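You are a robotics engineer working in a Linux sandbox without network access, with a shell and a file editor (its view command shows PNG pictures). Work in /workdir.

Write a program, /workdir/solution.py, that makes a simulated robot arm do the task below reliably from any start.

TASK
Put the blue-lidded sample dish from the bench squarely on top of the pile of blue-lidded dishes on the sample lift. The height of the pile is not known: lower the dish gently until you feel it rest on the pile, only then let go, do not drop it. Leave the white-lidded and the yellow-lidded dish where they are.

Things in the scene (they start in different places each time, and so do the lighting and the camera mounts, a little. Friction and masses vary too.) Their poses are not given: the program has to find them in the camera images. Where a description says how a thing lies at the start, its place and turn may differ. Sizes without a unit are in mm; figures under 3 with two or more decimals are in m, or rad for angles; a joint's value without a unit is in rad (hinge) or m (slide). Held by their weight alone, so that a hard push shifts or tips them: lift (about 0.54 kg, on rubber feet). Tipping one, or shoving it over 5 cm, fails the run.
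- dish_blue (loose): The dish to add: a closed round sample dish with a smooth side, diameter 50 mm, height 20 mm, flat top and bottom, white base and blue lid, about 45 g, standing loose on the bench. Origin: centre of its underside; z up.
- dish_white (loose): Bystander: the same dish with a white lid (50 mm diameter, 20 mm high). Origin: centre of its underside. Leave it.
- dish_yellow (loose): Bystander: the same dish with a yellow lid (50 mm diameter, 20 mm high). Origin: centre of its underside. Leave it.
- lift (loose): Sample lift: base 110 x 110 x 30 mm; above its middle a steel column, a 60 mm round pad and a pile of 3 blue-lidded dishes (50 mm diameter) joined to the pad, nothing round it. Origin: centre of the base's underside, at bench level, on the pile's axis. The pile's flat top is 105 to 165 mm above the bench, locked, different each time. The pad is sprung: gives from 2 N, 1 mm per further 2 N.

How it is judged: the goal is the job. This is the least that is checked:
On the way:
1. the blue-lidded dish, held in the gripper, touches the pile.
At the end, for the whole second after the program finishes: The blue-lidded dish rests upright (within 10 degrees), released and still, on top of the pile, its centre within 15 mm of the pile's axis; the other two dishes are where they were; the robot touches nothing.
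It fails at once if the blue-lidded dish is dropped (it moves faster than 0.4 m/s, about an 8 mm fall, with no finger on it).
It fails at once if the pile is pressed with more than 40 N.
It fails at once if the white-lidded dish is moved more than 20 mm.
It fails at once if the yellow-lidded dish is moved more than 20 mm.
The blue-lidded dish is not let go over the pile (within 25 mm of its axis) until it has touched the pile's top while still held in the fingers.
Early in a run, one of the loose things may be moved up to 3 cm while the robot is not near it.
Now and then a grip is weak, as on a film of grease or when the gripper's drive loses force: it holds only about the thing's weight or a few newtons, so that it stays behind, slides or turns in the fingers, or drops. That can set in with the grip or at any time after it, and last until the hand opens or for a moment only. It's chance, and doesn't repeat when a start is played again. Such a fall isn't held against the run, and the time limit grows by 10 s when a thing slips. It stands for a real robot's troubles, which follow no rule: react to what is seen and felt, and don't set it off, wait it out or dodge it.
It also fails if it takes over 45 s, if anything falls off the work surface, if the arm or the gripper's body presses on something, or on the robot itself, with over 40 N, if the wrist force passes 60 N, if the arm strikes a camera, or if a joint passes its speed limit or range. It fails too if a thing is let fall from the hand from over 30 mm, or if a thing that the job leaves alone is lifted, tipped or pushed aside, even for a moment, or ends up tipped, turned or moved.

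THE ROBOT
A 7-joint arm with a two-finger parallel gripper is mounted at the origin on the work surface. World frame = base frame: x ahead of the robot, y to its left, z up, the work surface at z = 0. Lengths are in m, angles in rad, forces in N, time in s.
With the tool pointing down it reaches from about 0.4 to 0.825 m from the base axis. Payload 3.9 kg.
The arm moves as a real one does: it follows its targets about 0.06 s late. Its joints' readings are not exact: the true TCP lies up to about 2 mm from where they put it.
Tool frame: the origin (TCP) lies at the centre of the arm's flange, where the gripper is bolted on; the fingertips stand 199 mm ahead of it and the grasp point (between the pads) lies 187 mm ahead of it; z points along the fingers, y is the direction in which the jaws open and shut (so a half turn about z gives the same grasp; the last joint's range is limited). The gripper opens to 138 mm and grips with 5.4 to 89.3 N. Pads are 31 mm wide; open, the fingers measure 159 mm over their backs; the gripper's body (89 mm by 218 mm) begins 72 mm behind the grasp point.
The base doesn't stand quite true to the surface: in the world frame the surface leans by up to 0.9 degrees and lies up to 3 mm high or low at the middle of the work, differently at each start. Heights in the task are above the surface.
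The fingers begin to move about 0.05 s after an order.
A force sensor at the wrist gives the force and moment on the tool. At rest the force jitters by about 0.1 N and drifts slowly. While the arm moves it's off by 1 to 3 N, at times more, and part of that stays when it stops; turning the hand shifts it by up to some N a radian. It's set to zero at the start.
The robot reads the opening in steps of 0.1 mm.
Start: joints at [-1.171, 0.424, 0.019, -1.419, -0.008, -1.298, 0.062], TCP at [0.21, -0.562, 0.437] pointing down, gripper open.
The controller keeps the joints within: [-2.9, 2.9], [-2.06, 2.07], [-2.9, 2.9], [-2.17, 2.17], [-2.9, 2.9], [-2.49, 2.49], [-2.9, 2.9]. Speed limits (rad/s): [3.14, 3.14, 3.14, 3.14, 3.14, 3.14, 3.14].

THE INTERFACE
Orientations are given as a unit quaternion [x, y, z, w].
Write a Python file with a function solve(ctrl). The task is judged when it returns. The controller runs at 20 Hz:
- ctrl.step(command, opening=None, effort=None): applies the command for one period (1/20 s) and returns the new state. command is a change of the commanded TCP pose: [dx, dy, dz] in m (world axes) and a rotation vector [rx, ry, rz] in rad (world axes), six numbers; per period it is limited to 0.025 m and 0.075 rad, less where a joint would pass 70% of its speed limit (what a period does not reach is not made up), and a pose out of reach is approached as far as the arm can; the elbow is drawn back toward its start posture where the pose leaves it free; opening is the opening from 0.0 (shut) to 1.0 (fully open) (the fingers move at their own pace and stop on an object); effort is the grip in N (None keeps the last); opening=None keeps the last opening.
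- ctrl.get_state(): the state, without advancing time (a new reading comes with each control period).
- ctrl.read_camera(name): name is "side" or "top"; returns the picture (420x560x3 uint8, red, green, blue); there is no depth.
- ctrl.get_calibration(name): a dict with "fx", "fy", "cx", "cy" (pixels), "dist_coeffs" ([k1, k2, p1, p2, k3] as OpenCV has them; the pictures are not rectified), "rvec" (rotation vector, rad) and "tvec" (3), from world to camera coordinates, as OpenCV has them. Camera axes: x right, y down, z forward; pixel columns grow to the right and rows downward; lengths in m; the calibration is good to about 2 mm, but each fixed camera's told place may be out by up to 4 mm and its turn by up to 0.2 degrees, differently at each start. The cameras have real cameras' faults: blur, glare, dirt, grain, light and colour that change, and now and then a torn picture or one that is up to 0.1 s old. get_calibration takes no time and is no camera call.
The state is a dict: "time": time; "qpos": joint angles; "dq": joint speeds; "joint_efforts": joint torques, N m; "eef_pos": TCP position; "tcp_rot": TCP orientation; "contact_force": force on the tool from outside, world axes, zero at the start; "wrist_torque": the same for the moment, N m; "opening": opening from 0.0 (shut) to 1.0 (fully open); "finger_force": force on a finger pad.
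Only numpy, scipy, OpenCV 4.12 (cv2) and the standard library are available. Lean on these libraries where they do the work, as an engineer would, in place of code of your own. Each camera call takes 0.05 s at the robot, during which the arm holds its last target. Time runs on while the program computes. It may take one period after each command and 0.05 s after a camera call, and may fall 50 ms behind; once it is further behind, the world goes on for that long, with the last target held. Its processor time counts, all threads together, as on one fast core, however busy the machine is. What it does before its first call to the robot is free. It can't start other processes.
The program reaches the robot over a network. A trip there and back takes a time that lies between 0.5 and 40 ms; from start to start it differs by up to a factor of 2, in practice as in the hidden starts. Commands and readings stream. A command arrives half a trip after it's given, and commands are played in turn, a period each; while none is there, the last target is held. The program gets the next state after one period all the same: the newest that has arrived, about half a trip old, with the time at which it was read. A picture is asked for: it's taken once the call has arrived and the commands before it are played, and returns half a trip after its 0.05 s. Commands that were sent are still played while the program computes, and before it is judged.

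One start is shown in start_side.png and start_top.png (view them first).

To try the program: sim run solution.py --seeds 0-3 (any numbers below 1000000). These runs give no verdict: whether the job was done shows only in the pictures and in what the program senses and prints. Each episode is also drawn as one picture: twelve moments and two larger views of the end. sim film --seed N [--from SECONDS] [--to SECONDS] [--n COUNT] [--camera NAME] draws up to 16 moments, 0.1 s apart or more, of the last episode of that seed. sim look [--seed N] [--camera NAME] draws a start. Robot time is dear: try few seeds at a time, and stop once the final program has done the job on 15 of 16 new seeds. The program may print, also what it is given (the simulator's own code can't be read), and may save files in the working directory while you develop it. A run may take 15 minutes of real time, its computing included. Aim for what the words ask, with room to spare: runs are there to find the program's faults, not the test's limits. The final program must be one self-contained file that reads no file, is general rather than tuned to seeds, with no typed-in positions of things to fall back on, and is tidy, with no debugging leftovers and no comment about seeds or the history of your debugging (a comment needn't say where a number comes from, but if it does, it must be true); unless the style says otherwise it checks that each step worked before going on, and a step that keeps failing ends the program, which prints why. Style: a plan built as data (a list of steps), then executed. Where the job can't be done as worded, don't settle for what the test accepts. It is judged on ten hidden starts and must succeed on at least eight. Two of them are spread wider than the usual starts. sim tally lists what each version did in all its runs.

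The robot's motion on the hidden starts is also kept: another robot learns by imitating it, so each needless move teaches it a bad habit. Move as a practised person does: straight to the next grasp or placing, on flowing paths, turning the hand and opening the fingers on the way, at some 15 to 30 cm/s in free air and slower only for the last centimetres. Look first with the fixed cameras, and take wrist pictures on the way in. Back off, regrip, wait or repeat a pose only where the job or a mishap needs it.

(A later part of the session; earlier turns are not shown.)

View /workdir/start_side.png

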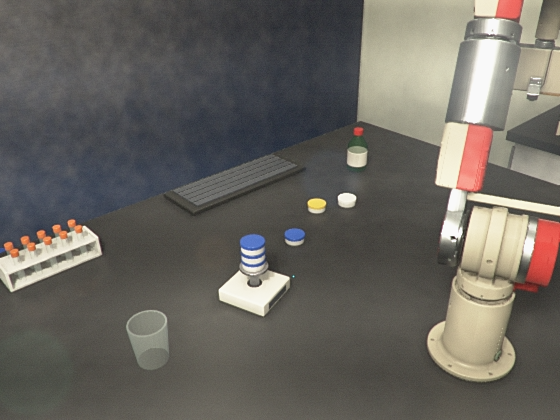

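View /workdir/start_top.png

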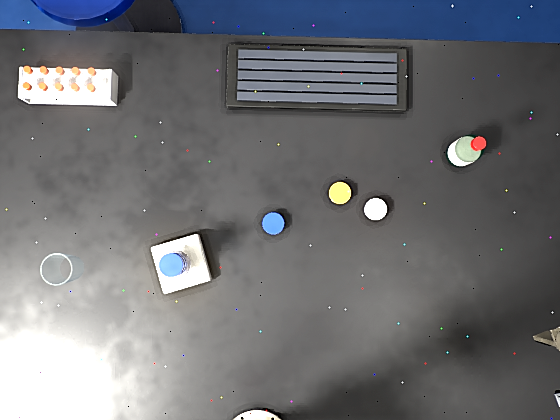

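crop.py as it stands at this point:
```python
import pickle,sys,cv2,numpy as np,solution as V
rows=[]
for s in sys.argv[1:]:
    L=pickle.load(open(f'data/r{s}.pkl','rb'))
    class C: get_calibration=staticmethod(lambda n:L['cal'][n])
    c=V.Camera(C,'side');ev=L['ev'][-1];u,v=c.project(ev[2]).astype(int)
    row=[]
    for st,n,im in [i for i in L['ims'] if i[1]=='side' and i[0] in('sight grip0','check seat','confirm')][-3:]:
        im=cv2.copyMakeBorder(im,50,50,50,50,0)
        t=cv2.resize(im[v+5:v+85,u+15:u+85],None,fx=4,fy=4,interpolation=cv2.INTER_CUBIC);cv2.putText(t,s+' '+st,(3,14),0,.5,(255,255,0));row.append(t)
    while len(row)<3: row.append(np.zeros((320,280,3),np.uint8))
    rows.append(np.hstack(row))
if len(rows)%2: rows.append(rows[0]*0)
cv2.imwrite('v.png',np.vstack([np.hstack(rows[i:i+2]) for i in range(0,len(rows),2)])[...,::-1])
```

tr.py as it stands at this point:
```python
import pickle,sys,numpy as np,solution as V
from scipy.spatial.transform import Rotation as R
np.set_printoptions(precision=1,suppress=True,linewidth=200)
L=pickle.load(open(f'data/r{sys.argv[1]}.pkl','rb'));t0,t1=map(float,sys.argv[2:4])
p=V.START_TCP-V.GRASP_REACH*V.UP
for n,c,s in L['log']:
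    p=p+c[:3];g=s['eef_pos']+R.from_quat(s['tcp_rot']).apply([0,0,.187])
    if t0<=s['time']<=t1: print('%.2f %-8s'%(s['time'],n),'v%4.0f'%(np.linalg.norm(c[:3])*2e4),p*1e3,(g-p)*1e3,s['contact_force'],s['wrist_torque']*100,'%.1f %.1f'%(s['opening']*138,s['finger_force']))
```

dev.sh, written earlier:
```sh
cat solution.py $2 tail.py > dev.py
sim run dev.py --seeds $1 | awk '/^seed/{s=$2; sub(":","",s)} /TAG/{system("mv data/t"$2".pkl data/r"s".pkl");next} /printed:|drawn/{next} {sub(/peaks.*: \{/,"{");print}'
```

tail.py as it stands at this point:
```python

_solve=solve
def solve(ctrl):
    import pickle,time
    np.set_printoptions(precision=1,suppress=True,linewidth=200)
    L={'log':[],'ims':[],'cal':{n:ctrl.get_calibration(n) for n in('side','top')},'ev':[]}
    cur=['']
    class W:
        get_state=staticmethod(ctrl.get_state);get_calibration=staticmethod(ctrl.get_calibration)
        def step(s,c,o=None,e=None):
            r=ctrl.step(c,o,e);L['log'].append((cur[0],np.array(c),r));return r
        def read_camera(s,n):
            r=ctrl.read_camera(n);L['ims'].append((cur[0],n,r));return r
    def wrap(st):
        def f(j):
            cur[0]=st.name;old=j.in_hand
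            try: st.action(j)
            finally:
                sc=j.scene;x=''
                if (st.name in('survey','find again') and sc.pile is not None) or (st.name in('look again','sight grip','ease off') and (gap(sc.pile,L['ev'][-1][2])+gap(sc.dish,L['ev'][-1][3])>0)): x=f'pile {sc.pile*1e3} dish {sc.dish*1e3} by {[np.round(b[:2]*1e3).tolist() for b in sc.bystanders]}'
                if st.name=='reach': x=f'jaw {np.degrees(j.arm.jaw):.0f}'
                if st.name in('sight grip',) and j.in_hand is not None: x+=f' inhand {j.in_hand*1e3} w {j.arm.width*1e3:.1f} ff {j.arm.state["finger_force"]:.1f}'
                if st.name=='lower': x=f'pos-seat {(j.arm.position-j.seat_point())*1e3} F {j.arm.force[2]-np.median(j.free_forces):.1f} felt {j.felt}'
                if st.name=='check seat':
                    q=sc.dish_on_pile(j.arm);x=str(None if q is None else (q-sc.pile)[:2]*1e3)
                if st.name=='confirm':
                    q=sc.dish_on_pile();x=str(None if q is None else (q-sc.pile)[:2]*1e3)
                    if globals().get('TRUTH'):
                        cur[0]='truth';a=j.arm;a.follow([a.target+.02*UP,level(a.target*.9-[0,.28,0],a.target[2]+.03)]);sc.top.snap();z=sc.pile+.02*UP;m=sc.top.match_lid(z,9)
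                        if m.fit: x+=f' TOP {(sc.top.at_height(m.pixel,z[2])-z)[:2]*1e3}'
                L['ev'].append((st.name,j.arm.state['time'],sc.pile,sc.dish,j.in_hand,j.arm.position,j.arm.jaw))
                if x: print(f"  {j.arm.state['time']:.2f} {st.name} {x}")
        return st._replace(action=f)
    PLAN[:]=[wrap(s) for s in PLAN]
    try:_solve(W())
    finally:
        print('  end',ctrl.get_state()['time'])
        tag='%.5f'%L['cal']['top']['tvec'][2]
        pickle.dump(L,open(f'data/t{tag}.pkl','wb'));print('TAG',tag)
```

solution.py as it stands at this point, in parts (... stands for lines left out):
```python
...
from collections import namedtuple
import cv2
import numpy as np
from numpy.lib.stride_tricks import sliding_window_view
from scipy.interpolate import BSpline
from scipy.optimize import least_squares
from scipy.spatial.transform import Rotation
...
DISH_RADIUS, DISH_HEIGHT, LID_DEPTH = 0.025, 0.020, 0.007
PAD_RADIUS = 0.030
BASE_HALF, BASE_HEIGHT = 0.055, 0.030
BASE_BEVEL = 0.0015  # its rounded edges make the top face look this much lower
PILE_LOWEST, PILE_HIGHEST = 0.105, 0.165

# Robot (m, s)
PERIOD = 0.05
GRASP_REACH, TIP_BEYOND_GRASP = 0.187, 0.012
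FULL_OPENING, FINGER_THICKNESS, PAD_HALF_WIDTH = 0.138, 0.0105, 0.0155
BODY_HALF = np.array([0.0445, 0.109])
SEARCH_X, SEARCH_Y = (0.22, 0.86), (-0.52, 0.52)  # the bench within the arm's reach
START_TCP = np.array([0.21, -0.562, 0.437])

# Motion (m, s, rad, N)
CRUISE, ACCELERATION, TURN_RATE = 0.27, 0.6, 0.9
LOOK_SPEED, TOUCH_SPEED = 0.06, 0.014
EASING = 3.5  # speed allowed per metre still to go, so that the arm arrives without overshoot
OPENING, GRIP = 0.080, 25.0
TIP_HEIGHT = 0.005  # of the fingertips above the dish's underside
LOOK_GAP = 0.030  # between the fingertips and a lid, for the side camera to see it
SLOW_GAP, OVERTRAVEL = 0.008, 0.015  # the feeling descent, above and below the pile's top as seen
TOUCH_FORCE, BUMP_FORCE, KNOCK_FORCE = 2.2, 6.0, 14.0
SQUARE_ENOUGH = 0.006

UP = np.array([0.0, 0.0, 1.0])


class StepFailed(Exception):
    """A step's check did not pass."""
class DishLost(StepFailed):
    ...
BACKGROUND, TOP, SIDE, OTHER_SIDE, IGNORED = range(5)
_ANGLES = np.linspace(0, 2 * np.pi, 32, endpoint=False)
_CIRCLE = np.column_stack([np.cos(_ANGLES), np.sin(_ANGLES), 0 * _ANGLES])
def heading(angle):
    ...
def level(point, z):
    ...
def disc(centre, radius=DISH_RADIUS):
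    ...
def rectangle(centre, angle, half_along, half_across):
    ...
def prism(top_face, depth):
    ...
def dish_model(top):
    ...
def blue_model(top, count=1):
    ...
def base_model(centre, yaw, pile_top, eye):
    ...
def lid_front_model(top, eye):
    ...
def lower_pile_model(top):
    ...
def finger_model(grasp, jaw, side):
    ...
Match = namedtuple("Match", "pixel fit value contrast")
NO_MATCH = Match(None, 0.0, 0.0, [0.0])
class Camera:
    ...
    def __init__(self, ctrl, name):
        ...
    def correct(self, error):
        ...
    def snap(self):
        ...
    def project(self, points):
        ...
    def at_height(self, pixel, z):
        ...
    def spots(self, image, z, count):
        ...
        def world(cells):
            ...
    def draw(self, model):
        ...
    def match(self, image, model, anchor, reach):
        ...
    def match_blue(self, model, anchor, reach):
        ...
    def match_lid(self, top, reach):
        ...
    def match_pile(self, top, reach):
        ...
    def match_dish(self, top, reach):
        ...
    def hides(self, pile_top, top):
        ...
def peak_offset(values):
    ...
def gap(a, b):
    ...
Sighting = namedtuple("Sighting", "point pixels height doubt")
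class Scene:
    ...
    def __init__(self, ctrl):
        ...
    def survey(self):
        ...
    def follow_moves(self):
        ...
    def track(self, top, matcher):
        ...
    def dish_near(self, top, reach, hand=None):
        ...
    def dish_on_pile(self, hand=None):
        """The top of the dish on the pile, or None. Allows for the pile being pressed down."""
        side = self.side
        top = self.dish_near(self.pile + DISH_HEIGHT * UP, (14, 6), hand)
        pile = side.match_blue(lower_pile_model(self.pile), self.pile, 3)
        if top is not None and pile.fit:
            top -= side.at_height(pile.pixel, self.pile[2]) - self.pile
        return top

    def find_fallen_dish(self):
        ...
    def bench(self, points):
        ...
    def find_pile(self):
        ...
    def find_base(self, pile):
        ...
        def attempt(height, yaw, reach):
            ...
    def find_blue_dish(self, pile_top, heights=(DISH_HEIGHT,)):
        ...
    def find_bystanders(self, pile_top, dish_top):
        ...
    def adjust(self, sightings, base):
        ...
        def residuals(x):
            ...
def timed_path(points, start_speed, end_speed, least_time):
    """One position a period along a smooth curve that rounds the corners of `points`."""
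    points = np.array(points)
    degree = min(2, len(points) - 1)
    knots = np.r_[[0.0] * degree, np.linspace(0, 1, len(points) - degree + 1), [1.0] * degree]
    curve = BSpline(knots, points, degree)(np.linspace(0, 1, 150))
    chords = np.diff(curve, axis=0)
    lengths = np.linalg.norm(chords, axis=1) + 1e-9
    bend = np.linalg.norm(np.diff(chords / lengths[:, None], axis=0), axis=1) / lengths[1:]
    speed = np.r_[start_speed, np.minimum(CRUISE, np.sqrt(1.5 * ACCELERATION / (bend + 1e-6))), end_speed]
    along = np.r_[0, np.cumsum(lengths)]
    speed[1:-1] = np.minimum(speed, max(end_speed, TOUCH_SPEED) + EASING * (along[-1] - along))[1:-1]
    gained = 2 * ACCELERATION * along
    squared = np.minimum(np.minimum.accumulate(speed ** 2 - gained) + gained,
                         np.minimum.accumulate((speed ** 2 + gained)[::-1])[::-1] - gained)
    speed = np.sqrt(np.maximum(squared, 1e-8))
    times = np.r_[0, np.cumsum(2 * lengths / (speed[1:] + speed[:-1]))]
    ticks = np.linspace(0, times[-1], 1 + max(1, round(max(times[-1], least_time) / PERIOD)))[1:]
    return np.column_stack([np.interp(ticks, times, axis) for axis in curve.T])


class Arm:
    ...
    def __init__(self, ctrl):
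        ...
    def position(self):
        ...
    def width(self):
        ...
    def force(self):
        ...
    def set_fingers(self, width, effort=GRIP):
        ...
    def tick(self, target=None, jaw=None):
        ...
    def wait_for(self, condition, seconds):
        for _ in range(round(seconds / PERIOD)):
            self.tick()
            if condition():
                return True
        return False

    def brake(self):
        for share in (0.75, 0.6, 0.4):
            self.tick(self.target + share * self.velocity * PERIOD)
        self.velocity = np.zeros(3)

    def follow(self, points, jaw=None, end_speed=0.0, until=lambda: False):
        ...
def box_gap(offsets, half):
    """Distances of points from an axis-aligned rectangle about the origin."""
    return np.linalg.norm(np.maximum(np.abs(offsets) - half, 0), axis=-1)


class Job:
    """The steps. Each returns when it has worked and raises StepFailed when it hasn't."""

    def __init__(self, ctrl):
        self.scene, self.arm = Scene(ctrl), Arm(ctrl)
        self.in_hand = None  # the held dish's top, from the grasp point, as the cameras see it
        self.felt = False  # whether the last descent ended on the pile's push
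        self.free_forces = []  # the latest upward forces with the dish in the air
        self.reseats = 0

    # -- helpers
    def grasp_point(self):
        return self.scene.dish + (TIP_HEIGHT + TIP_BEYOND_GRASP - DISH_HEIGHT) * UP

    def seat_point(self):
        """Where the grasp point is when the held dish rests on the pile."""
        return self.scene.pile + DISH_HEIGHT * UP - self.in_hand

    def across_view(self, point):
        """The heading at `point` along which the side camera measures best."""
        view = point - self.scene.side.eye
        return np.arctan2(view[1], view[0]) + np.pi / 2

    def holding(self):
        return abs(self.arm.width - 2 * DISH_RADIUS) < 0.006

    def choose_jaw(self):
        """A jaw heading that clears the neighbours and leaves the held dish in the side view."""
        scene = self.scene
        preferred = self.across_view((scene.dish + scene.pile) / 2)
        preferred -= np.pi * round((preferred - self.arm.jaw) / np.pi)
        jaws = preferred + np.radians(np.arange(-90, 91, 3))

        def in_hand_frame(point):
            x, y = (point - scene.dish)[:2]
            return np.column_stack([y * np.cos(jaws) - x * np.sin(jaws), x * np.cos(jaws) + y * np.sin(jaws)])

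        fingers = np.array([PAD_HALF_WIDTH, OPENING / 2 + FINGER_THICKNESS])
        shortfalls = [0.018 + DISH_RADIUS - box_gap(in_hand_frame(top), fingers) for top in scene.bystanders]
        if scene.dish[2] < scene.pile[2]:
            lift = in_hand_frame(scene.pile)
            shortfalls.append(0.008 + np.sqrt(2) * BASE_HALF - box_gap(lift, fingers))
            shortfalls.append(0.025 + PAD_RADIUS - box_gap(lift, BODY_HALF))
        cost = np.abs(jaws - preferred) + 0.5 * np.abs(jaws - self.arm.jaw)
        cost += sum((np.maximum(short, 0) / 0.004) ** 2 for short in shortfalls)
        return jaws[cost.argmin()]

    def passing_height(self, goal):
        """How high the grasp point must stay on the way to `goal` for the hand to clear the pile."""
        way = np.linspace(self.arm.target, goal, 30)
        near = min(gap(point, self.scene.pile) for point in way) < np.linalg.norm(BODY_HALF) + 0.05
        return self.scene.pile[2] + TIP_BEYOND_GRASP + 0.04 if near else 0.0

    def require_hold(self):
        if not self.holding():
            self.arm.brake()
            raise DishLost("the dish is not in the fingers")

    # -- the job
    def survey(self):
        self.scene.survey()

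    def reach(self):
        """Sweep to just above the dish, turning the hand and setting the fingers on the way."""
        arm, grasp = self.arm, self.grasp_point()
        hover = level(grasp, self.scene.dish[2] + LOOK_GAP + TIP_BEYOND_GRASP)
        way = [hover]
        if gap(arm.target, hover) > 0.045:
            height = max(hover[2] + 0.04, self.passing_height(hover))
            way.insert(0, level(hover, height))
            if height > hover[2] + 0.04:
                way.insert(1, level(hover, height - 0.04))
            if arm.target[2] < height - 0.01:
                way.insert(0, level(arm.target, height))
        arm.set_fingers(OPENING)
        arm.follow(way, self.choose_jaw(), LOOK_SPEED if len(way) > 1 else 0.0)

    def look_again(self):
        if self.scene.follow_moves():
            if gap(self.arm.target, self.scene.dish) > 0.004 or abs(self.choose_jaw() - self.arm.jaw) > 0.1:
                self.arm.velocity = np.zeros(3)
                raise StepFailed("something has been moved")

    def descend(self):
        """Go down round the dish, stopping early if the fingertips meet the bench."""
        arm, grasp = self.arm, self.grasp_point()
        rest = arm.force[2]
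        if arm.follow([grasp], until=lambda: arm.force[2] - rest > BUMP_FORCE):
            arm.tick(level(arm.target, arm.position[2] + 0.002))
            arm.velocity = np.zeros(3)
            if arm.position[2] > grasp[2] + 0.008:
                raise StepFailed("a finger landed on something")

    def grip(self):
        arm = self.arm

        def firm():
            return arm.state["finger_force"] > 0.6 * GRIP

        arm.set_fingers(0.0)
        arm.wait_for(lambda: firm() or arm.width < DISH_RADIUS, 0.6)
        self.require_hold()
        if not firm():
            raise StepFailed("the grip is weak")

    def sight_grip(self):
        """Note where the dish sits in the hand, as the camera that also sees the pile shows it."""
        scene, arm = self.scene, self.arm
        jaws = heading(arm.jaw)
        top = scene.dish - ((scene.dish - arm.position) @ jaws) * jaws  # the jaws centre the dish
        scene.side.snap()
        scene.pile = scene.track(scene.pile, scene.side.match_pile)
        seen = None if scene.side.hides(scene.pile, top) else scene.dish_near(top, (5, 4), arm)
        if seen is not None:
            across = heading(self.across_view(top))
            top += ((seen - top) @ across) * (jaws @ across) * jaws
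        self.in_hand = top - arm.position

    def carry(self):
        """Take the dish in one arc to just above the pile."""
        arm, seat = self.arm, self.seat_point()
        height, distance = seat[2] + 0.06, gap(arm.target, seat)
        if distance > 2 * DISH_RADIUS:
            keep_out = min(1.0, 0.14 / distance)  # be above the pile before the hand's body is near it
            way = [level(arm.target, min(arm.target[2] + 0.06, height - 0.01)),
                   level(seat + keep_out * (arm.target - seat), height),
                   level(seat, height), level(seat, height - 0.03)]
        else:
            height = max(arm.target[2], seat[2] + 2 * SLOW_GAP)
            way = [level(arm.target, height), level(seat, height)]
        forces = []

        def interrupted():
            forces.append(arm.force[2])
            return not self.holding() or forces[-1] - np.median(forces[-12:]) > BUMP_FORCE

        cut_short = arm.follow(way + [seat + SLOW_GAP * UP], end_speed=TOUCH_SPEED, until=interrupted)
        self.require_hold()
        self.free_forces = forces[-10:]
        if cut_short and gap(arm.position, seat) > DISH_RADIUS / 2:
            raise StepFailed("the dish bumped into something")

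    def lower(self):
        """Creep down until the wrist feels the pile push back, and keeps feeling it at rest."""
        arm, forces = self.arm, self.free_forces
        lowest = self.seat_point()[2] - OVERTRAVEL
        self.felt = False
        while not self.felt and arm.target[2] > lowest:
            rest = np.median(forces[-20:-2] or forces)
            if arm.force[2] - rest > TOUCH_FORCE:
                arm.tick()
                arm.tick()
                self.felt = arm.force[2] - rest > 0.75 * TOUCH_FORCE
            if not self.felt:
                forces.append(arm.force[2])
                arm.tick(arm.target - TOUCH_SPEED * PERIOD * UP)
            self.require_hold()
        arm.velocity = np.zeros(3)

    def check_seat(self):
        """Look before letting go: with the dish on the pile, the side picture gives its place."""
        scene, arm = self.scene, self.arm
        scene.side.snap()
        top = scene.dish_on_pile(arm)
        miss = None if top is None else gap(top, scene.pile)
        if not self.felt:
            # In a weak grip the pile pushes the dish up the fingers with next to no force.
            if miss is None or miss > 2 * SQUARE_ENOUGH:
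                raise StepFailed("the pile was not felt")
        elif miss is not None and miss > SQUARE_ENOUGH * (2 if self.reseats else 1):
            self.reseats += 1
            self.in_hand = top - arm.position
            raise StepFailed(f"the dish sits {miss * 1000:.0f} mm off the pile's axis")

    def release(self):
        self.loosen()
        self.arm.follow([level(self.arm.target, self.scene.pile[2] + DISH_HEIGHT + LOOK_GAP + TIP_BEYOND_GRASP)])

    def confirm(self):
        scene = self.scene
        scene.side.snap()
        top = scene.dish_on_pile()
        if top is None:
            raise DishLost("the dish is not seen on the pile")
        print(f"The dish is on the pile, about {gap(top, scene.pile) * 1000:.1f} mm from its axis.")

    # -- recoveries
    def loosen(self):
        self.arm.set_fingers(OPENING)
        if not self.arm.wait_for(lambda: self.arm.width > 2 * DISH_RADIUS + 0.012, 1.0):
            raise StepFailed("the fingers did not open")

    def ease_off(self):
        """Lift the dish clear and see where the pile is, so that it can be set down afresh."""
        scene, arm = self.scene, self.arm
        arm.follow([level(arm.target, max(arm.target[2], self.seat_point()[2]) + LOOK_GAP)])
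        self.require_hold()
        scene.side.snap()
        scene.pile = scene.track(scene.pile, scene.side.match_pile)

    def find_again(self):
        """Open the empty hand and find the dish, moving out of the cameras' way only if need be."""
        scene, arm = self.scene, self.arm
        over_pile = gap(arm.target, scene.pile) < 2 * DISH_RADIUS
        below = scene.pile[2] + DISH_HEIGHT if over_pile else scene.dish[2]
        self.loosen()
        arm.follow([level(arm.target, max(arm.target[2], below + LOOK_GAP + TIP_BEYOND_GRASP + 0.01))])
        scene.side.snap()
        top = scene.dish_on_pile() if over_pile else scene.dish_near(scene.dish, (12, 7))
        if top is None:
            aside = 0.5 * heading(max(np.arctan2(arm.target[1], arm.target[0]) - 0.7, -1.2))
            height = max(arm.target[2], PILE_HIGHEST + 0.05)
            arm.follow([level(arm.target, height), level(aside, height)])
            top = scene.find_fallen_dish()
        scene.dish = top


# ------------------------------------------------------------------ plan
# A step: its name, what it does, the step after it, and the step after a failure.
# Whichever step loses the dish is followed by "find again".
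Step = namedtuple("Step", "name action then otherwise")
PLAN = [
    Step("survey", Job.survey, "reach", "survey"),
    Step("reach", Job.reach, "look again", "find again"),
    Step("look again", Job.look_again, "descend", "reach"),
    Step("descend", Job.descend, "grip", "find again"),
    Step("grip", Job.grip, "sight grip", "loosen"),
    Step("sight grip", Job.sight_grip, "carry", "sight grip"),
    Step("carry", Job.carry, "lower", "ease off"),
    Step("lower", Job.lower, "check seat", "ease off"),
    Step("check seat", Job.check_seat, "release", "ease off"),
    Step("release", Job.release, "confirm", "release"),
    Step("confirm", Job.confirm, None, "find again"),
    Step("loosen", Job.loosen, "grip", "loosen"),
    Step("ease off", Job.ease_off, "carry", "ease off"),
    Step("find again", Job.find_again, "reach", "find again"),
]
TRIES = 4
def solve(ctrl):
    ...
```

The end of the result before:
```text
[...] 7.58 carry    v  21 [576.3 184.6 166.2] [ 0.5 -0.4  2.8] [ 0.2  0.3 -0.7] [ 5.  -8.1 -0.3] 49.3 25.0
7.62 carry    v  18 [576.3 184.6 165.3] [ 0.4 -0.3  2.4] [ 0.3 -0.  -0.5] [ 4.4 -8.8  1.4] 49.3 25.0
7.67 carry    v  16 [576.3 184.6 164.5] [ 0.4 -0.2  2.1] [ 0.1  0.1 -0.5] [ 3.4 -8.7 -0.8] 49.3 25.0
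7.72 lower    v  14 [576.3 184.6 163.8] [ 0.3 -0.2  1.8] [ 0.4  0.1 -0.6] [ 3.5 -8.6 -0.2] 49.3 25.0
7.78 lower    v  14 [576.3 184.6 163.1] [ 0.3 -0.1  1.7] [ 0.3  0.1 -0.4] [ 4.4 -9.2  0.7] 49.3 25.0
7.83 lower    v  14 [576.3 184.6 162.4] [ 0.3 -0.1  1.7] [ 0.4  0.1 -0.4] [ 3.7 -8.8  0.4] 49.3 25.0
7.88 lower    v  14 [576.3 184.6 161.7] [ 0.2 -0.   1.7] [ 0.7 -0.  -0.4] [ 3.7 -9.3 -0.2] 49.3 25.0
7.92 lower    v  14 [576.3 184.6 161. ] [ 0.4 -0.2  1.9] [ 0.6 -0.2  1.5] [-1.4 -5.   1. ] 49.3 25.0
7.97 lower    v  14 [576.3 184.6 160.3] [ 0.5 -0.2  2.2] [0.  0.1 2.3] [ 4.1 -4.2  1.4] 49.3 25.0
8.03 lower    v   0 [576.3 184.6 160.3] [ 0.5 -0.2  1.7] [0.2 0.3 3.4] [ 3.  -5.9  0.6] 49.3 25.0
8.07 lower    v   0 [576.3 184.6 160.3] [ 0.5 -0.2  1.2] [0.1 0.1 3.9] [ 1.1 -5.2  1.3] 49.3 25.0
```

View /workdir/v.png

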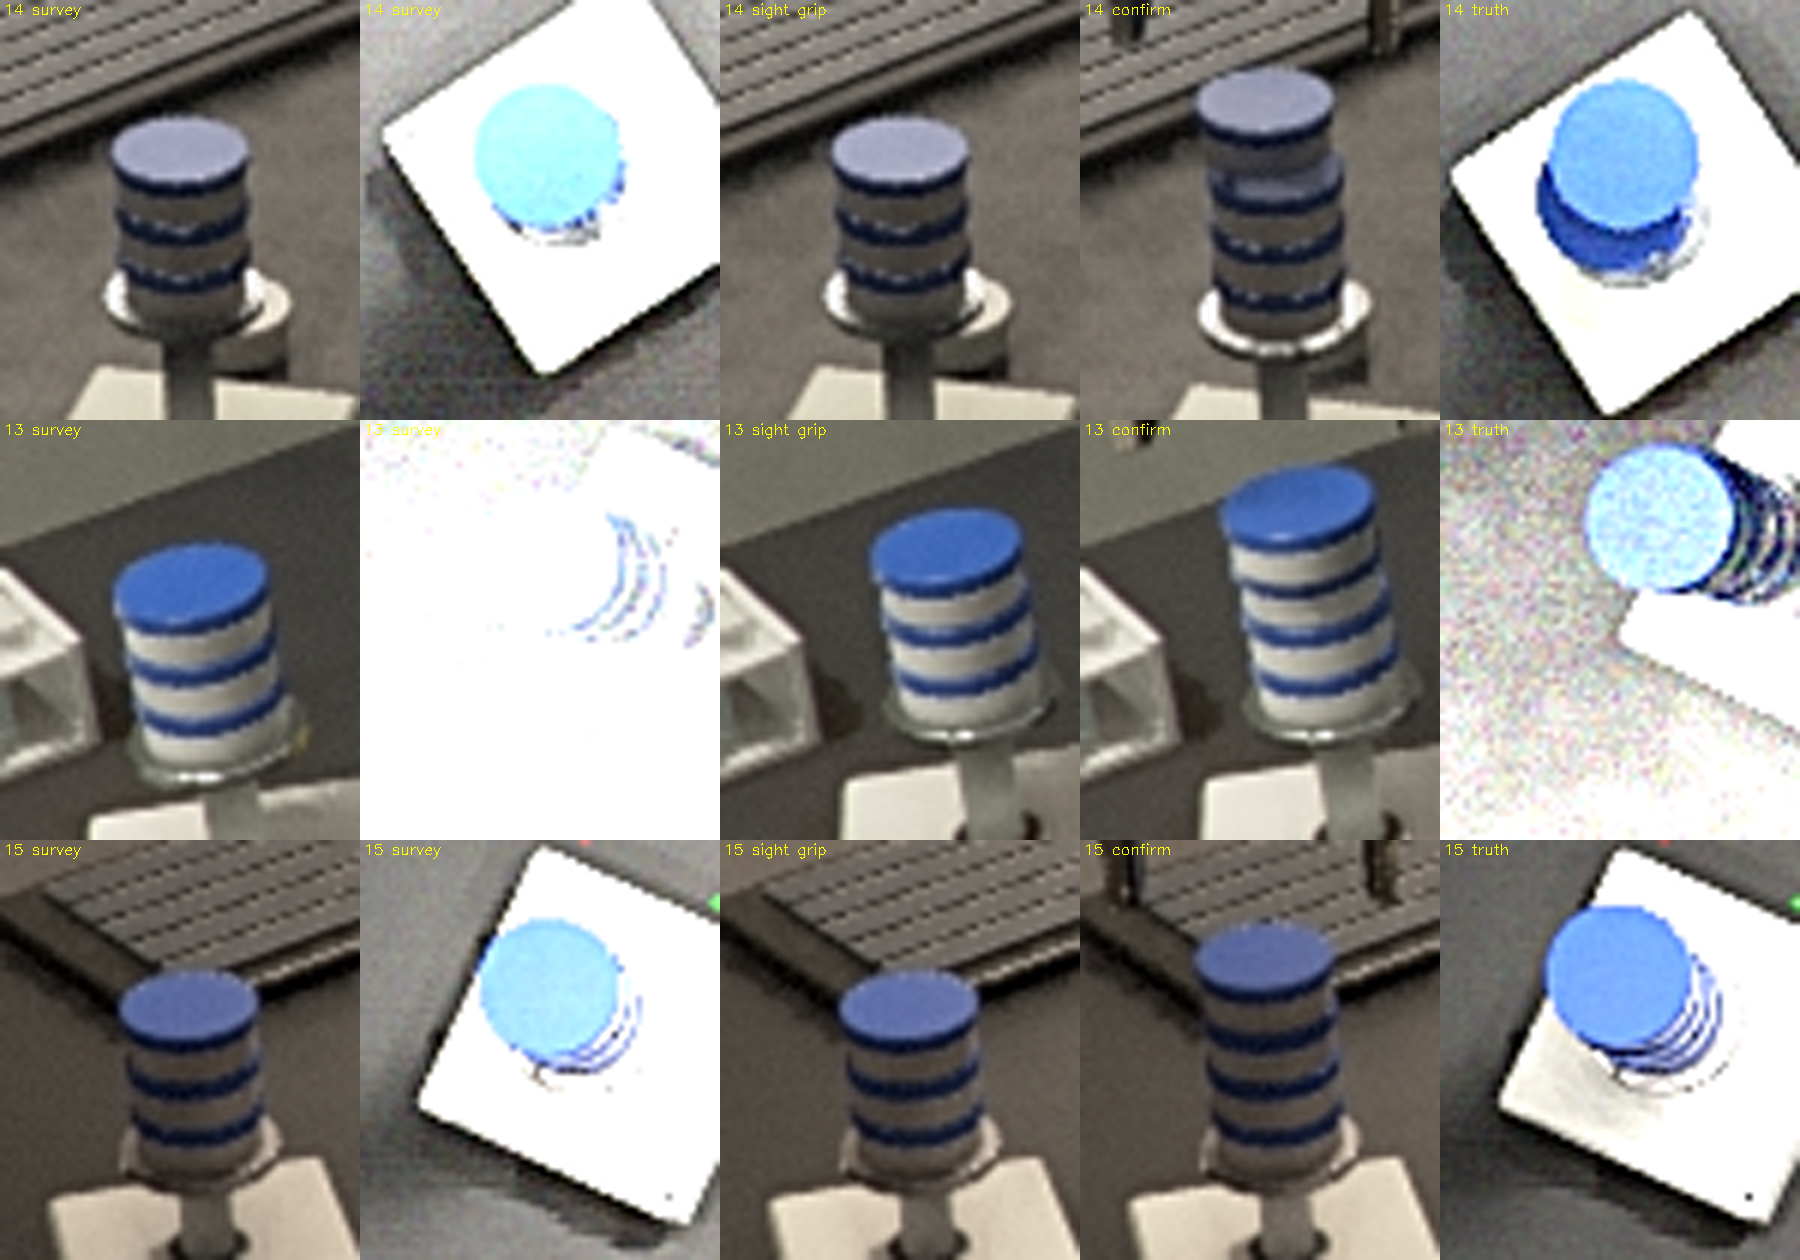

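```bash
cd /workdir; python3 - <<'E'
s=open('solution.py').read()
def rep(a,b):
    global s
    assert a in s,a
    s=s.replace(a,b)
def between(a,b,new):
    global s
    i=s.index(a);j=s.index(b,i);s=s[:i]+new+s[j:]
rep("EASING = 3.5","EASING = 4.2")
rep("SQUARE_ENOUGH = 0.006","SQUARE_ENOUGH, SQUARE_AT_WORST = 0.007, 0.011  # off the pile's axis, at first and once reseated")
rep("miss > 2 * SQUARE_ENOUGH","miss > SQUARE_AT_WORST")
rep("miss > SQUARE_ENOUGH * (2 if self.reseats else 1)","miss > (SQUARE_AT_WORST if self.reseats else SQUARE_ENOUGH)")
rep("self.pile, 3)\n        if top is not None","self.pile, np.array([10, 5]))\n        if top is not None")
rep("START_TCP = ","NEAREST_REACH = 0.42\nSTART_TCP = ")
rep('''    chords = np.diff''','''    radius = np.linalg.norm(curve[:, :2], axis=1)
    curve[:, :2] *= np.maximum(1, min(NEAREST_REACH, radius[0], radius[-1]) / radius)[:, None]
    chords = np.diff''')
rep('''    def brake(self):''','''    def make_up(self):
        """If the arm has fallen well short of its target, plan on from where it is."""
        if gap(self.position, self.target) > 0.015:
            self.target = level(self.position, self.target[2])

    def brake(self):''')
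between("    def look_again","    def descend",'''    def look_again(self):
        arm = self.arm
        moved = self.scene.follow_moves()
        arm.make_up()
        if gap(arm.target, self.scene.dish) > 0.004 or (moved and abs(self.choose_jaw() - arm.jaw) > 0.2):
            arm.velocity = np.zeros(3)
            raise StepFailed("the hand is no longer lined up with the dish")

''')
between("    def carry(self)","    def check_seat",'''    def carry(self):
        """Take the dish in one arc to above the pile."""
        arm, hover = self.arm, self.seat_point() + LOOK_GAP * UP
        height, distance = hover[2] + 0.03, gap(arm.target, hover)
        way = [hover]
        if distance > 2 * DISH_RADIUS:
            keep_out = min(1.0, 0.14 / distance)  # be above the pile before the hand's body is near it
            way = [level(arm.target, min(arm.target[2] + 0.06, height - 0.01)),
                   level(hover + keep_out * (arm.target - hover), height), level(hover, height), hover]
        arm.follow(way, end_speed=LOOK_SPEED if len(way) > 1 else 0.0, until=lambda: not self.holding())
        self.require_hold()

    def sight_pile(self):
        self.scene.side.snap()
        self.scene.pile = self.scene.track(self.scene.pile, self.scene.side.match_pile)
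        self.arm.make_up()

    def lower(self):
        """Come down, the last centimetre at a creep, until the wrist feels the pile and keeps feeling it."""
        arm, seat = self.arm, self.seat_point()
        forces = []

        def interrupted():
            forces.append(arm.force[2])
            return not self.holding() or forces[-1] - np.median(forces) > BUMP_FORCE

        way = [seat + SLOW_GAP * UP]
        if gap(arm.target, seat) > 0.002:
            way = [level(seat, arm.target[2]), level(seat, arm.target[2] - 0.01)] + way
            arm.velocity = np.zeros(3)
        arm.follow(way, end_speed=TOUCH_SPEED, until=interrupted)
        rest = np.median(forces[-9:])

        def pushed():
            return arm.force[2] - rest > TOUCH_FORCE

        self.felt = False
        while not self.felt and arm.target[2] > seat[2] - OVERTRAVEL:
            if pushed():
                self.felt = not arm.wait_for(lambda: not pushed(), 2 * PERIOD)
            else:
                arm.tick(arm.target - TOUCH_SPEED * PERIOD * UP)
            self.require_hold()
        arm.velocity = np.zeros(3)

''')
rep("        self.free_forces = []  # the latest upward forces with the dish in the air\n","")
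between("    def ease_off","    def find_again",'''    def ease_off(self):
        """Lift the dish clear, so that it can be set down afresh."""
        arm = self.arm
        arm.follow([level(arm.target, max(arm.target[2] + 0.01, self.seat_point()[2] + LOOK_GAP))])
        self.require_hold()

''')
rep('''    Step("carry", Job.carry, "lower", "ease off"),
''','''    Step("carry", Job.carry, "sight pile", "ease off"),
    Step("sight pile", Job.sight_pile, "lower", "sight pile"),
''')
rep('''        way = [hover]
        if distance > 2 * DISH_RADIUS:''','''        way = [level(arm.target, hover[2])]
        if distance > 2 * DISH_RADIUS:''')
open('solution.py','w').write(s)
t=open('tail.py').read()
t=t.replace("F {j.arm.force[2]-np.median(j.free_forces):.1f}","F {j.arm.force[2]-L['log'][-12][2]['contact_force'][2]:.1f}").replace("'ease off')","'sight pile')")
open('tail.py','w').write(t)
E
sh dev.sh 14-14 truth.py;sh dev.sh 2-2 truth.py; sh dev.sh 18-18 truth.py; sh dev.sh 25-29 truth.py; python3 crop.py 14 2 18 25 26 27 28 29
```

View /workdir/v.png

```text
seed 14: ran (11.45 s)
  {'wrist_N': 4.2, 'joint_speed': 0.2}
      0.00 survey pile [491.5  71.4 161.4] dish [ 410.8 -228.1   20.3] by [[521.0, -248.0], [581.0, -23.0]]
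      2.19 reach jaw -136
      3.23 sight grip  inhand [1.7 0.9 3. ] w 49.6 ff 25.0
      5.31 sight pile pile [476.5  77.1 161.4] dish [ 410.8 -228.1   20.3] by [[521.0, -248.0], [581.0, -23.0]]
      6.99 lower pos-seat [ 0.9 -1.4 -1.7] F 3.8 felt True
      6.99 check seat [ 0.3 -0.4]
    The dish is on the pile, about 1.7 mm from its axis.
      10.06 confirm [-0.  -1.7] TOP [-0.1 -1.8]
      end 10.1417
1 run
seed 2: ran (11.96 s, 0.05 s of it while the program computed)
  {'wrist_N': 3.67, 'joint_speed': 0.18}
      0.00 survey pile [502.7 218.3 148. ] dish [ 571.1 -188.3   18.6] by [[544.0, -272.0], [556.0, -19.0]]
      2.64 reach jaw -148
      2.64 look again pile [512.8 245.6 148. ] dish [ 571.1 -188.3   18.6] by [[544.0, -272.0], [556.0, -19.0]]
      3.67 sight grip  inhand [6.3 3.8 2.7] w 49.6 ff 25.0
      7.44 lower pos-seat [ 0.2 -0.  -0.1] F 3.6 felt True
      7.44 check seat [ 3.1 -1.1]
    The dish is on the pile, about 1.5 mm from its axis.
      10.56 confirm [-0.5 -1.4] TOP [-0.4  0.3]
      end 10.6417
1 run
seed 18: ran (12.5 s, 0.15 s of it while the program computed)
  {'wrist_N': 3.51, 'joint_speed': 0.17}
      0.00 survey pile [537.3 256.2 143.7] dish [ 691.1 -100.3   19.8] by [[517.0, -124.0], [625.0, -309.0]]
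      3.32 reach jaw -125
      3.32 look again pile [554.8 254.1 143.7] dish [ 691.1 -100.3   19.8] by [[517.0, -124.0], [625.0, -309.0]]
      4.36 sight grip  inhand [2.1 2.2 2.6] w 49.7 ff 26.1
      7.94 lower pos-seat [ 0.9 -0.7 -0.1] F 3.6 felt True
      7.94 check seat [ 6.2 -3.1]
    The dish is on the pile, about 7.0 mm from its axis.
      11.09 confirm [ 5.8 -3.9] TOP [-0.3  3.2]
      end 11.1833
1 run
seed 25: ran (11.85 s)
  {'wrist_N': 3.75, 'joint_speed': 0.21}
      0.00 survey pile [414.9 184.4 152.2] dish [ 475.8 -123.6   20.3] by [[438.0, -281.0], [527.0, -6.0]]
      2.62 reach jaw -133
      3.66 sight grip pile [401.8 204.2 152.2] dish [ 475.8 -123.6   20.3] by [[438.0, -281.0], [527.0, -6.0]] inhand [ 0.3 -1.1  3.1] w 49.7 ff 25.1
      7.24 lower pos-seat [ 0.2 -0.  -1.7] F 4.6 felt True
      7.24 check seat [1.6 1.5]
    The dish is on the pile, about 0.5 mm from its axis.
      10.44 confirm [ 0.5 -0. ] TOP [ 0.2 -0.9]
      end 10.5333
seed 26: ran (12.82 s, 0.05 s of it while the program computed)
  {'wrist_N': 4.54, 'joint_speed': 0.18}
      0.00 survey pile [532.3 163.6 124.9] dish [700.2 -99.4  19.8] by [[545.0, -140.0], [549.0, -267.0]]
      3.20 reach jaw -127
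      3.20 look again pile [532.3 163.6 124.9] dish [671.5 -96.8  19.8] by [[545.0, -140.0], [549.0, -267.0]]
    look again: the hand is no longer lined up with the dish
      3.93 reach jaw -127
      5.07 sight grip  inhand [ 2.2 -1.1  3. ] w 49.6 ff 25.0
      8.38 lower pos-seat [ 0.1  0.2 -0.2] F 3.7 felt True
      8.38 check seat [ 4.4 -4.8]
    The dish is on the pile, about 3.5 mm from its axis.
      11.44 confirm [ 2.8 -2. ] TOP [ 0.7 -2.3]
      end 11.5167
seed 27: ran (11.72 s, 0.06 s of it while the program computed)
  {'wrist_N': 3.71, 'joint_speed': 0.18}
      0.00 survey pile [560.4 170.9 126.2] dish [ 479.1 -315.1   16.4] by [[619.0, -53.0], [511.0, -174.0]]
      2.16 reach jaw -133
      3.19 sight grip  inhand [-1.  -1.8  3. ] w 49.7 ff 25.0
      7.26 lower pos-seat [ 0.2  0.  -2.3] F 4.0 felt True
      7.26 check seat [-4.   5.2]
    The dish is on the pile, about 5.0 mm from its axis.
      10.32 confirm [-3.3  3.7] TOP [0.  0.8]
      end 10.4083
seed 28: ran (11.41 s, 0.21 s of it while the program computed)
  {'wrist_N': 16.28, 'joint_speed': 0.22}
      0.00 survey pile [527.1 369.3 145.3] dish [472.7  30.2  20.4] by [[498.0, -244.0], [547.0, -171.0]]
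      3.22 reach jaw -122
    descend: a finger landed on something
      6.89 find again pile [527.1 369.3 145.3] dish [472.7  30.2  20.4] by [[498.0, -244.0], [547.0, -171.0]]
    find again: the blue-lidded dish is not seen
      9.05 find again pile [527.1 369.3 145.3] dish [472.7  30.2  20.4] by [[498.0, -244.0], [547.0, -171.0]]
    find again: the blue-lidded dish is not seen
      9.46 find again pile [527.1 369.3 145.3] dish [472.7  30.2  20.4] by [[498.0, -244.0], [547.0, -171.0]]
    find again: the blue-lidded dish is not seen
      9.87 find again pile [527.1 369.3 145.3] dish [472.7  30.2  20.4] by [[498.0, -244.0], [547.0, -171.0]]
    find again: the blue-lidded dish is not seen
    Giving up: 'find again' failed 4 times.
      end 10.0417
seed 29: ran (13.62 s)
  {'wrist_N': 5.11, 'joint_speed': 0.22}
      0.00 survey pile [501.2 138.  106.8] dish [657.8 101.5  17.6] by [[486.0, -181.0], [455.0, -295.0]]
      4.21 reach jaw -124
      4.21 look again pile [501.2 138.  106.8] dish [685.5  98.5  17.6] by [[486.0, -181.0], [455.0, -295.0]]
    look again: the hand is no longer lined up with the dish
      4.94 reach jaw -124
      6.08 sight grip  inhand [0.2 0.1 2.8] w 49.6 ff 25.0
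      9.15 lower pos-seat [ 0.2  0.  -1.1] F 3.7 felt True
      9.15 check seat [ 1.  -2.1]
    The dish is on the pile, about 2.6 mm from its axis.
      12.22 confirm [ 1.7 -2. ] TOP [ 0.6 -1.3]
      end 12.3083
5 run
```

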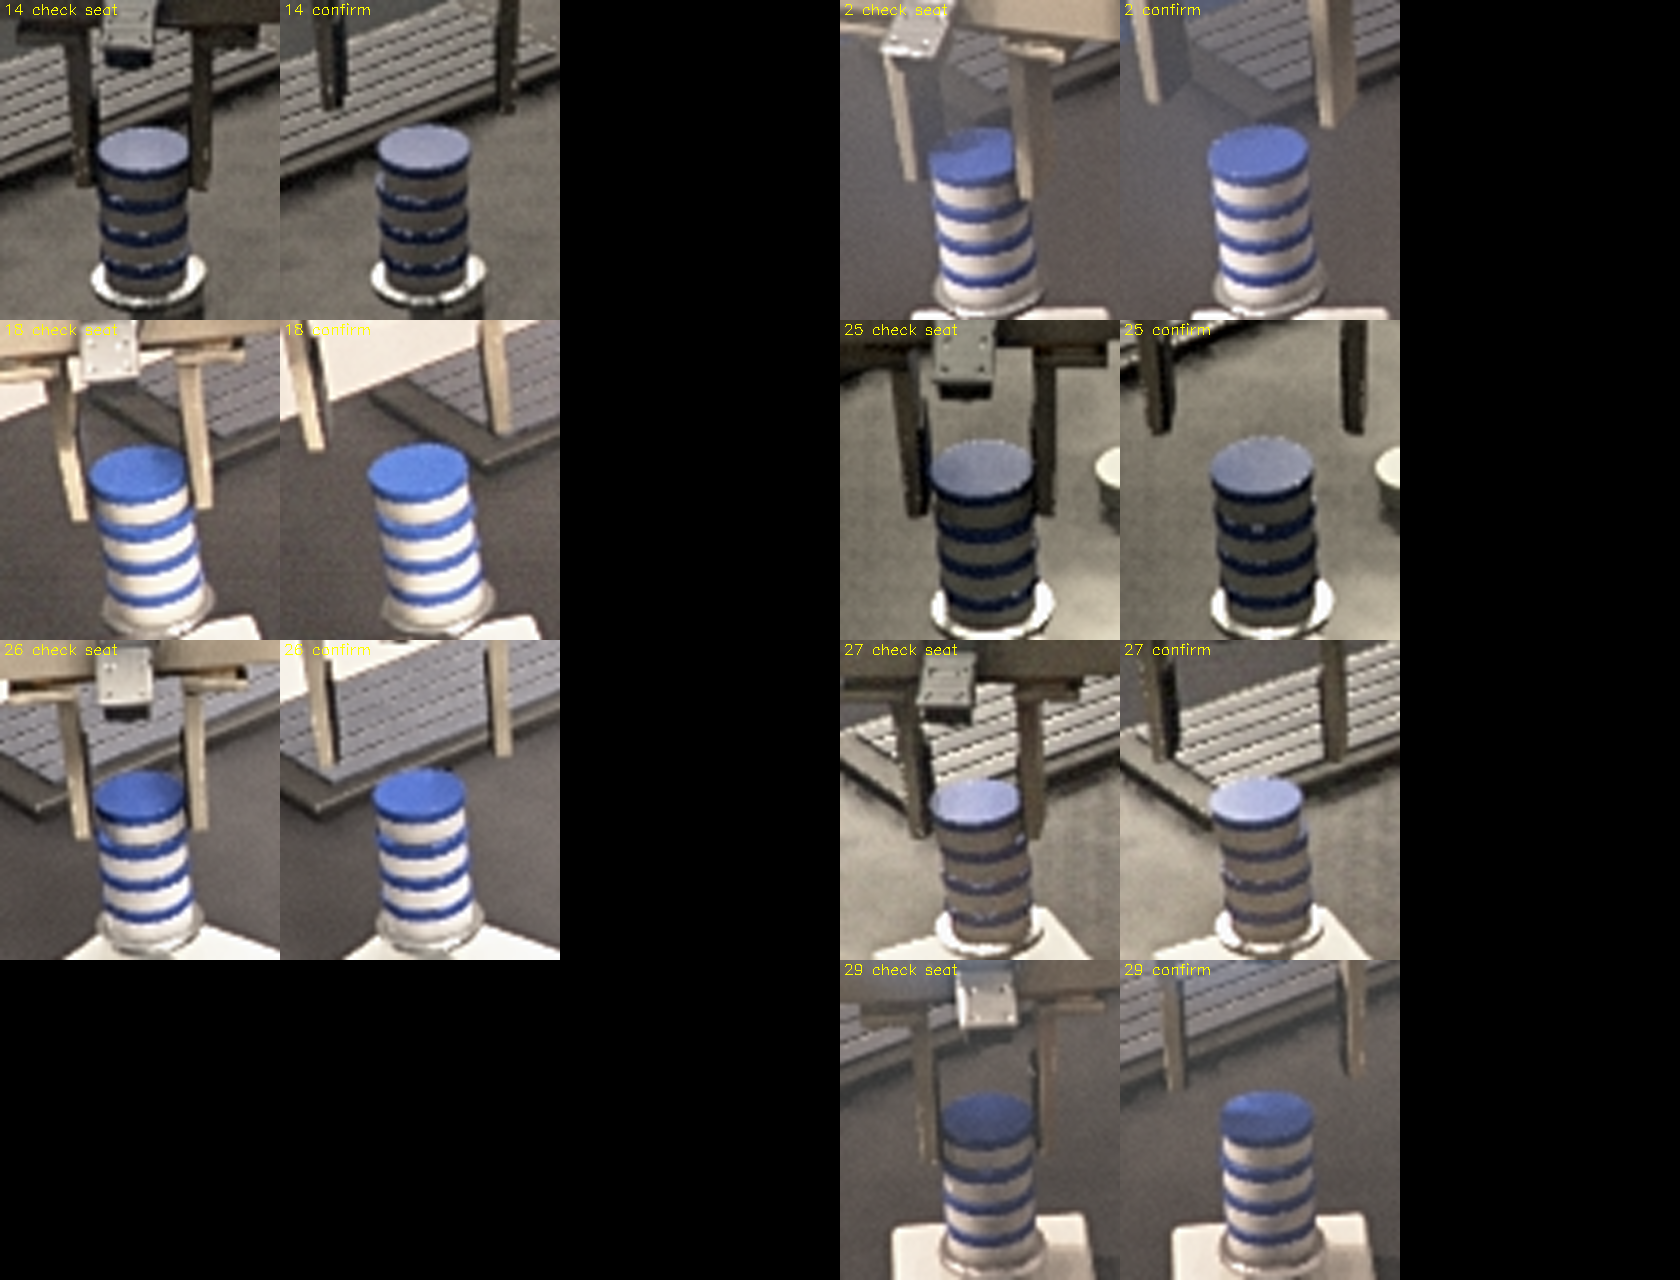

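```bash
cd /workdir; python3 - <<'E'
import pickle,cv2,numpy as np,solution as V
L=pickle.load(open('data/r28.pkl','rb'))
print([(a,b) for a,b,c in L['ims']])
I=[c for a,b,c in L['ims']]
cv2.imwrite('v.png',np.vstack([np.hstack(I[0:3]),np.hstack(I[3:6])])[...,::-1])
class C:
    get_calibration=staticmethod(lambda n:L['cal'][n])
    def read_camera(s,n): return s.im
c=C();cam=V.Camera(c,'side');p=L['ev'][0][3]
for i in (0,2,3,4):
    c.im=I[i];cam.snap();print(cam.match(cam.blueness,V.blue_model(p),p,np.array([20,11])),cam.match(cam.brightness,V.dish_model(p),p,np.array([20,11])))
E
python3 tr.py 28 3.2 4.4
```

View /workdir/v.png

```text
[('survey', 'side'), ('survey', 'top'), ('look again', 'side'), ('find again', 'side'), ('find again', 'side'), ('find again', 'top'), ('find again', 'side'), ('find again', 'side'), ('find again', 'top'), ('find again', 'side'), ('find again', 'side'), ('find again', 'top'), ('find again', 'side'), ('find again', 'side'), ('find again', 'top')]
Match(pixel=array([281.39173781, 241.88896664]), fit=0.9203381193719988, value=np.float32(8.242146), contrast=[np.float32(37.171818), np.float32(17.294046)]) Match(pixel=array([281.64222859, 241.60720441]), fit=0.7478575957466305, value=np.float32(188.01617), contrast=[np.float32(17.01642), np.float32(-77.84939)])
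Match(pixel=array([288.07920762, 244.69568612]), fit=0.9010948656156879, value=np.float32(7.6748295), contrast=[np.float32(32.999847), np.float32(20.704191)]) Match(pixel=array([288.02691924, 244.39990906]), fit=0.7421825066657445, value=np.float32(181.00092), contrast=[np.float32(1.4361273), np.float32(-89.43058)])
Match(pixel=array([293.41090365, 237.81325519]), fit=0.1561973720539024, value=np.float32(-21.093258), contrast=[np.float32(9.521271), np.float32(7.444428)]) Match(pixel=None, fit=0.0, value=0.0, contrast=[0.0])
Match(pixel=array([293.53024576, 236.94063099]), fit=0.1593369082804095, value=np.float32(-21.714651), contrast=[np.float32(9.509333), np.float32(7.0887027)]) Match(pixel=None, fit=0.0, value=0.0, contrast=[0.0])
3.22 reach    v  67 [472.7  30.2  62.4] [-4.6 -0.1  5.6] [ 0.9  0.9 -1. ] [ 2.7 -5.4  0.7] 80.0 0.0
3.35 descend  v  82 [472.7  30.2  58.3] [-2.6  1.   3.9] [ 0.  -0.1 -1.6] [-2.   1.4  0.7] 80.0 0.0
3.40 descend  v 113 [472.7  30.2  52.6] [-2.2 -0.2  9. ] [ 0.4 -1.2  1.8] [-9.1 -0.5  1.7] 80.0 0.0
3.45 descend  v 138 [472.7  30.2  45.7] [-1.3 -0.5 11.8] [ 0.3 -0.3 -1.3] [-3.9  0.1  0.2] 80.0 0.0
3.50 descend  v 121 [472.7  30.2  39.7] [ 1.1 -0.3 12.6] [-0.  -0.  -0.7] [-4.2  8.5  0.8] 80.0 0.0
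3.55 descend  v  98 [472.7  30.2  34.8] [ 5.2  0.4 11.5] [ 0.5 -0.2 -1.8] [-3.  -2.5  0.5] 80.0 0.0
3.60 descend  v  79 [472.7  30.2  30.8] [6.5 0.7 9.8] [ 2.6  0.5 -2.1] [  2.3 -28.    0.6] 80.0 0.0
3.65 descend  v  64 [472.7  30.2  27.6] [4.6 0.3 7.7] [-0.3  0.5 -1.4] [-1.2  0.7  0.7] 80.0 0.0
3.70 descend  v  52 [472.7  30.2  25. ] [ 2.7 -2.6  7.8] [ 0.2 -4.6 20.4] [-160.3   99.2   -1.5] 80.0 11.7
3.75 descend  v 196 [472.7  30.2  34.8] [ 2.2 -6.6 -4.6] [ 1.2 -2.9  0.3] [-28.2  -8.7   1.3] 80.0 0.1
3.80 find again v   0 [472.7  30.2  34.8] [ 1.4 -8.1 -6.9] [ 1.  -3.  -6.2] [-33.6  -3.1  -2.4] 80.0 0.0
3.85 find again v  14 [472.7  30.2  35.6] [  0.3 -10.1  -3.6] [ 1.3 -3.8 -0.4] [-24.2 -23.7  -1.2] 80.0 0.0
3.90 find again v  43 [472.7  30.2  37.7] [-2.6 -8.3 -5.1] [-0.1  1.  -0.1] [12.6  0.2  1.5] 80.0 0.0
3.95 find again v  71 [472.7  30.2  41.3] [-5.4 -5.2 -9. ] [-4.2 -0.8 -0.7] [-2.4 38.1  1.6] 80.0 0.0
4.00 find again v  99 [472.7  30.2  46.2] [ -5.3  -1.7 -11.6] [-0.4 -0.8 -1.9] [-6.  -0.   1.9] 80.0 0.0
4.05 find again v 109 [472.7  30.2  51.7] [ -4.1   1.1 -12.5] [ 0.2 -0.9 -2.8] [-10.8  -3.2   1.9] 80.0 0.0
4.10 find again v  89 [472.7  30.2  56.1] [ -2.3   3.4 -11. ] [ 0.3 -1.2 -1.3] [-4.5 -2.6  0.9] 80.0 0.1
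4.15 find again v  72 [472.7  30.2  59.7] [-0.5  5.4 -8.4] [ 0.5  0.6 -0.4] [ 3.6 -3.5  1.6] 80.0 0.0
4.20 find again v  59 [472.7  30.2  62.7] [ 0.6  5.4 -6.2] [ 0.8  0.8 -0.9] [  6.1 -10.9   1.2] 80.0 0.0
4.25 find again v  48 [472.7  30.2  65.1] [ 0.4  3.6 -4.7] [-0.7 -0.5 -1. ] [-4.4 -1.6  1.1] 80.0 0.0
4.30 find again v  39 [472.7  30.2  67. ] [ 0.   2.4 -3.7] [-0.2 -1.  -0.8] [-4.8 -0.9 -0.5] 80.0 0.0
4.35 find again v  32 [472.7  30.2  68.6] [ 0.1  1.5 -2.9] [ 0.2 -1.1 -1.2] [-3.4 -2.8 -0. ] 80.0 0.0
4.40 find again v  26 [472.7  30.2  70. ] [ 0.1  0.9 -2.3] [ 0.2 -0.7 -1.1] [-3.1 -2.8  0.5] 80.0 0.0
```

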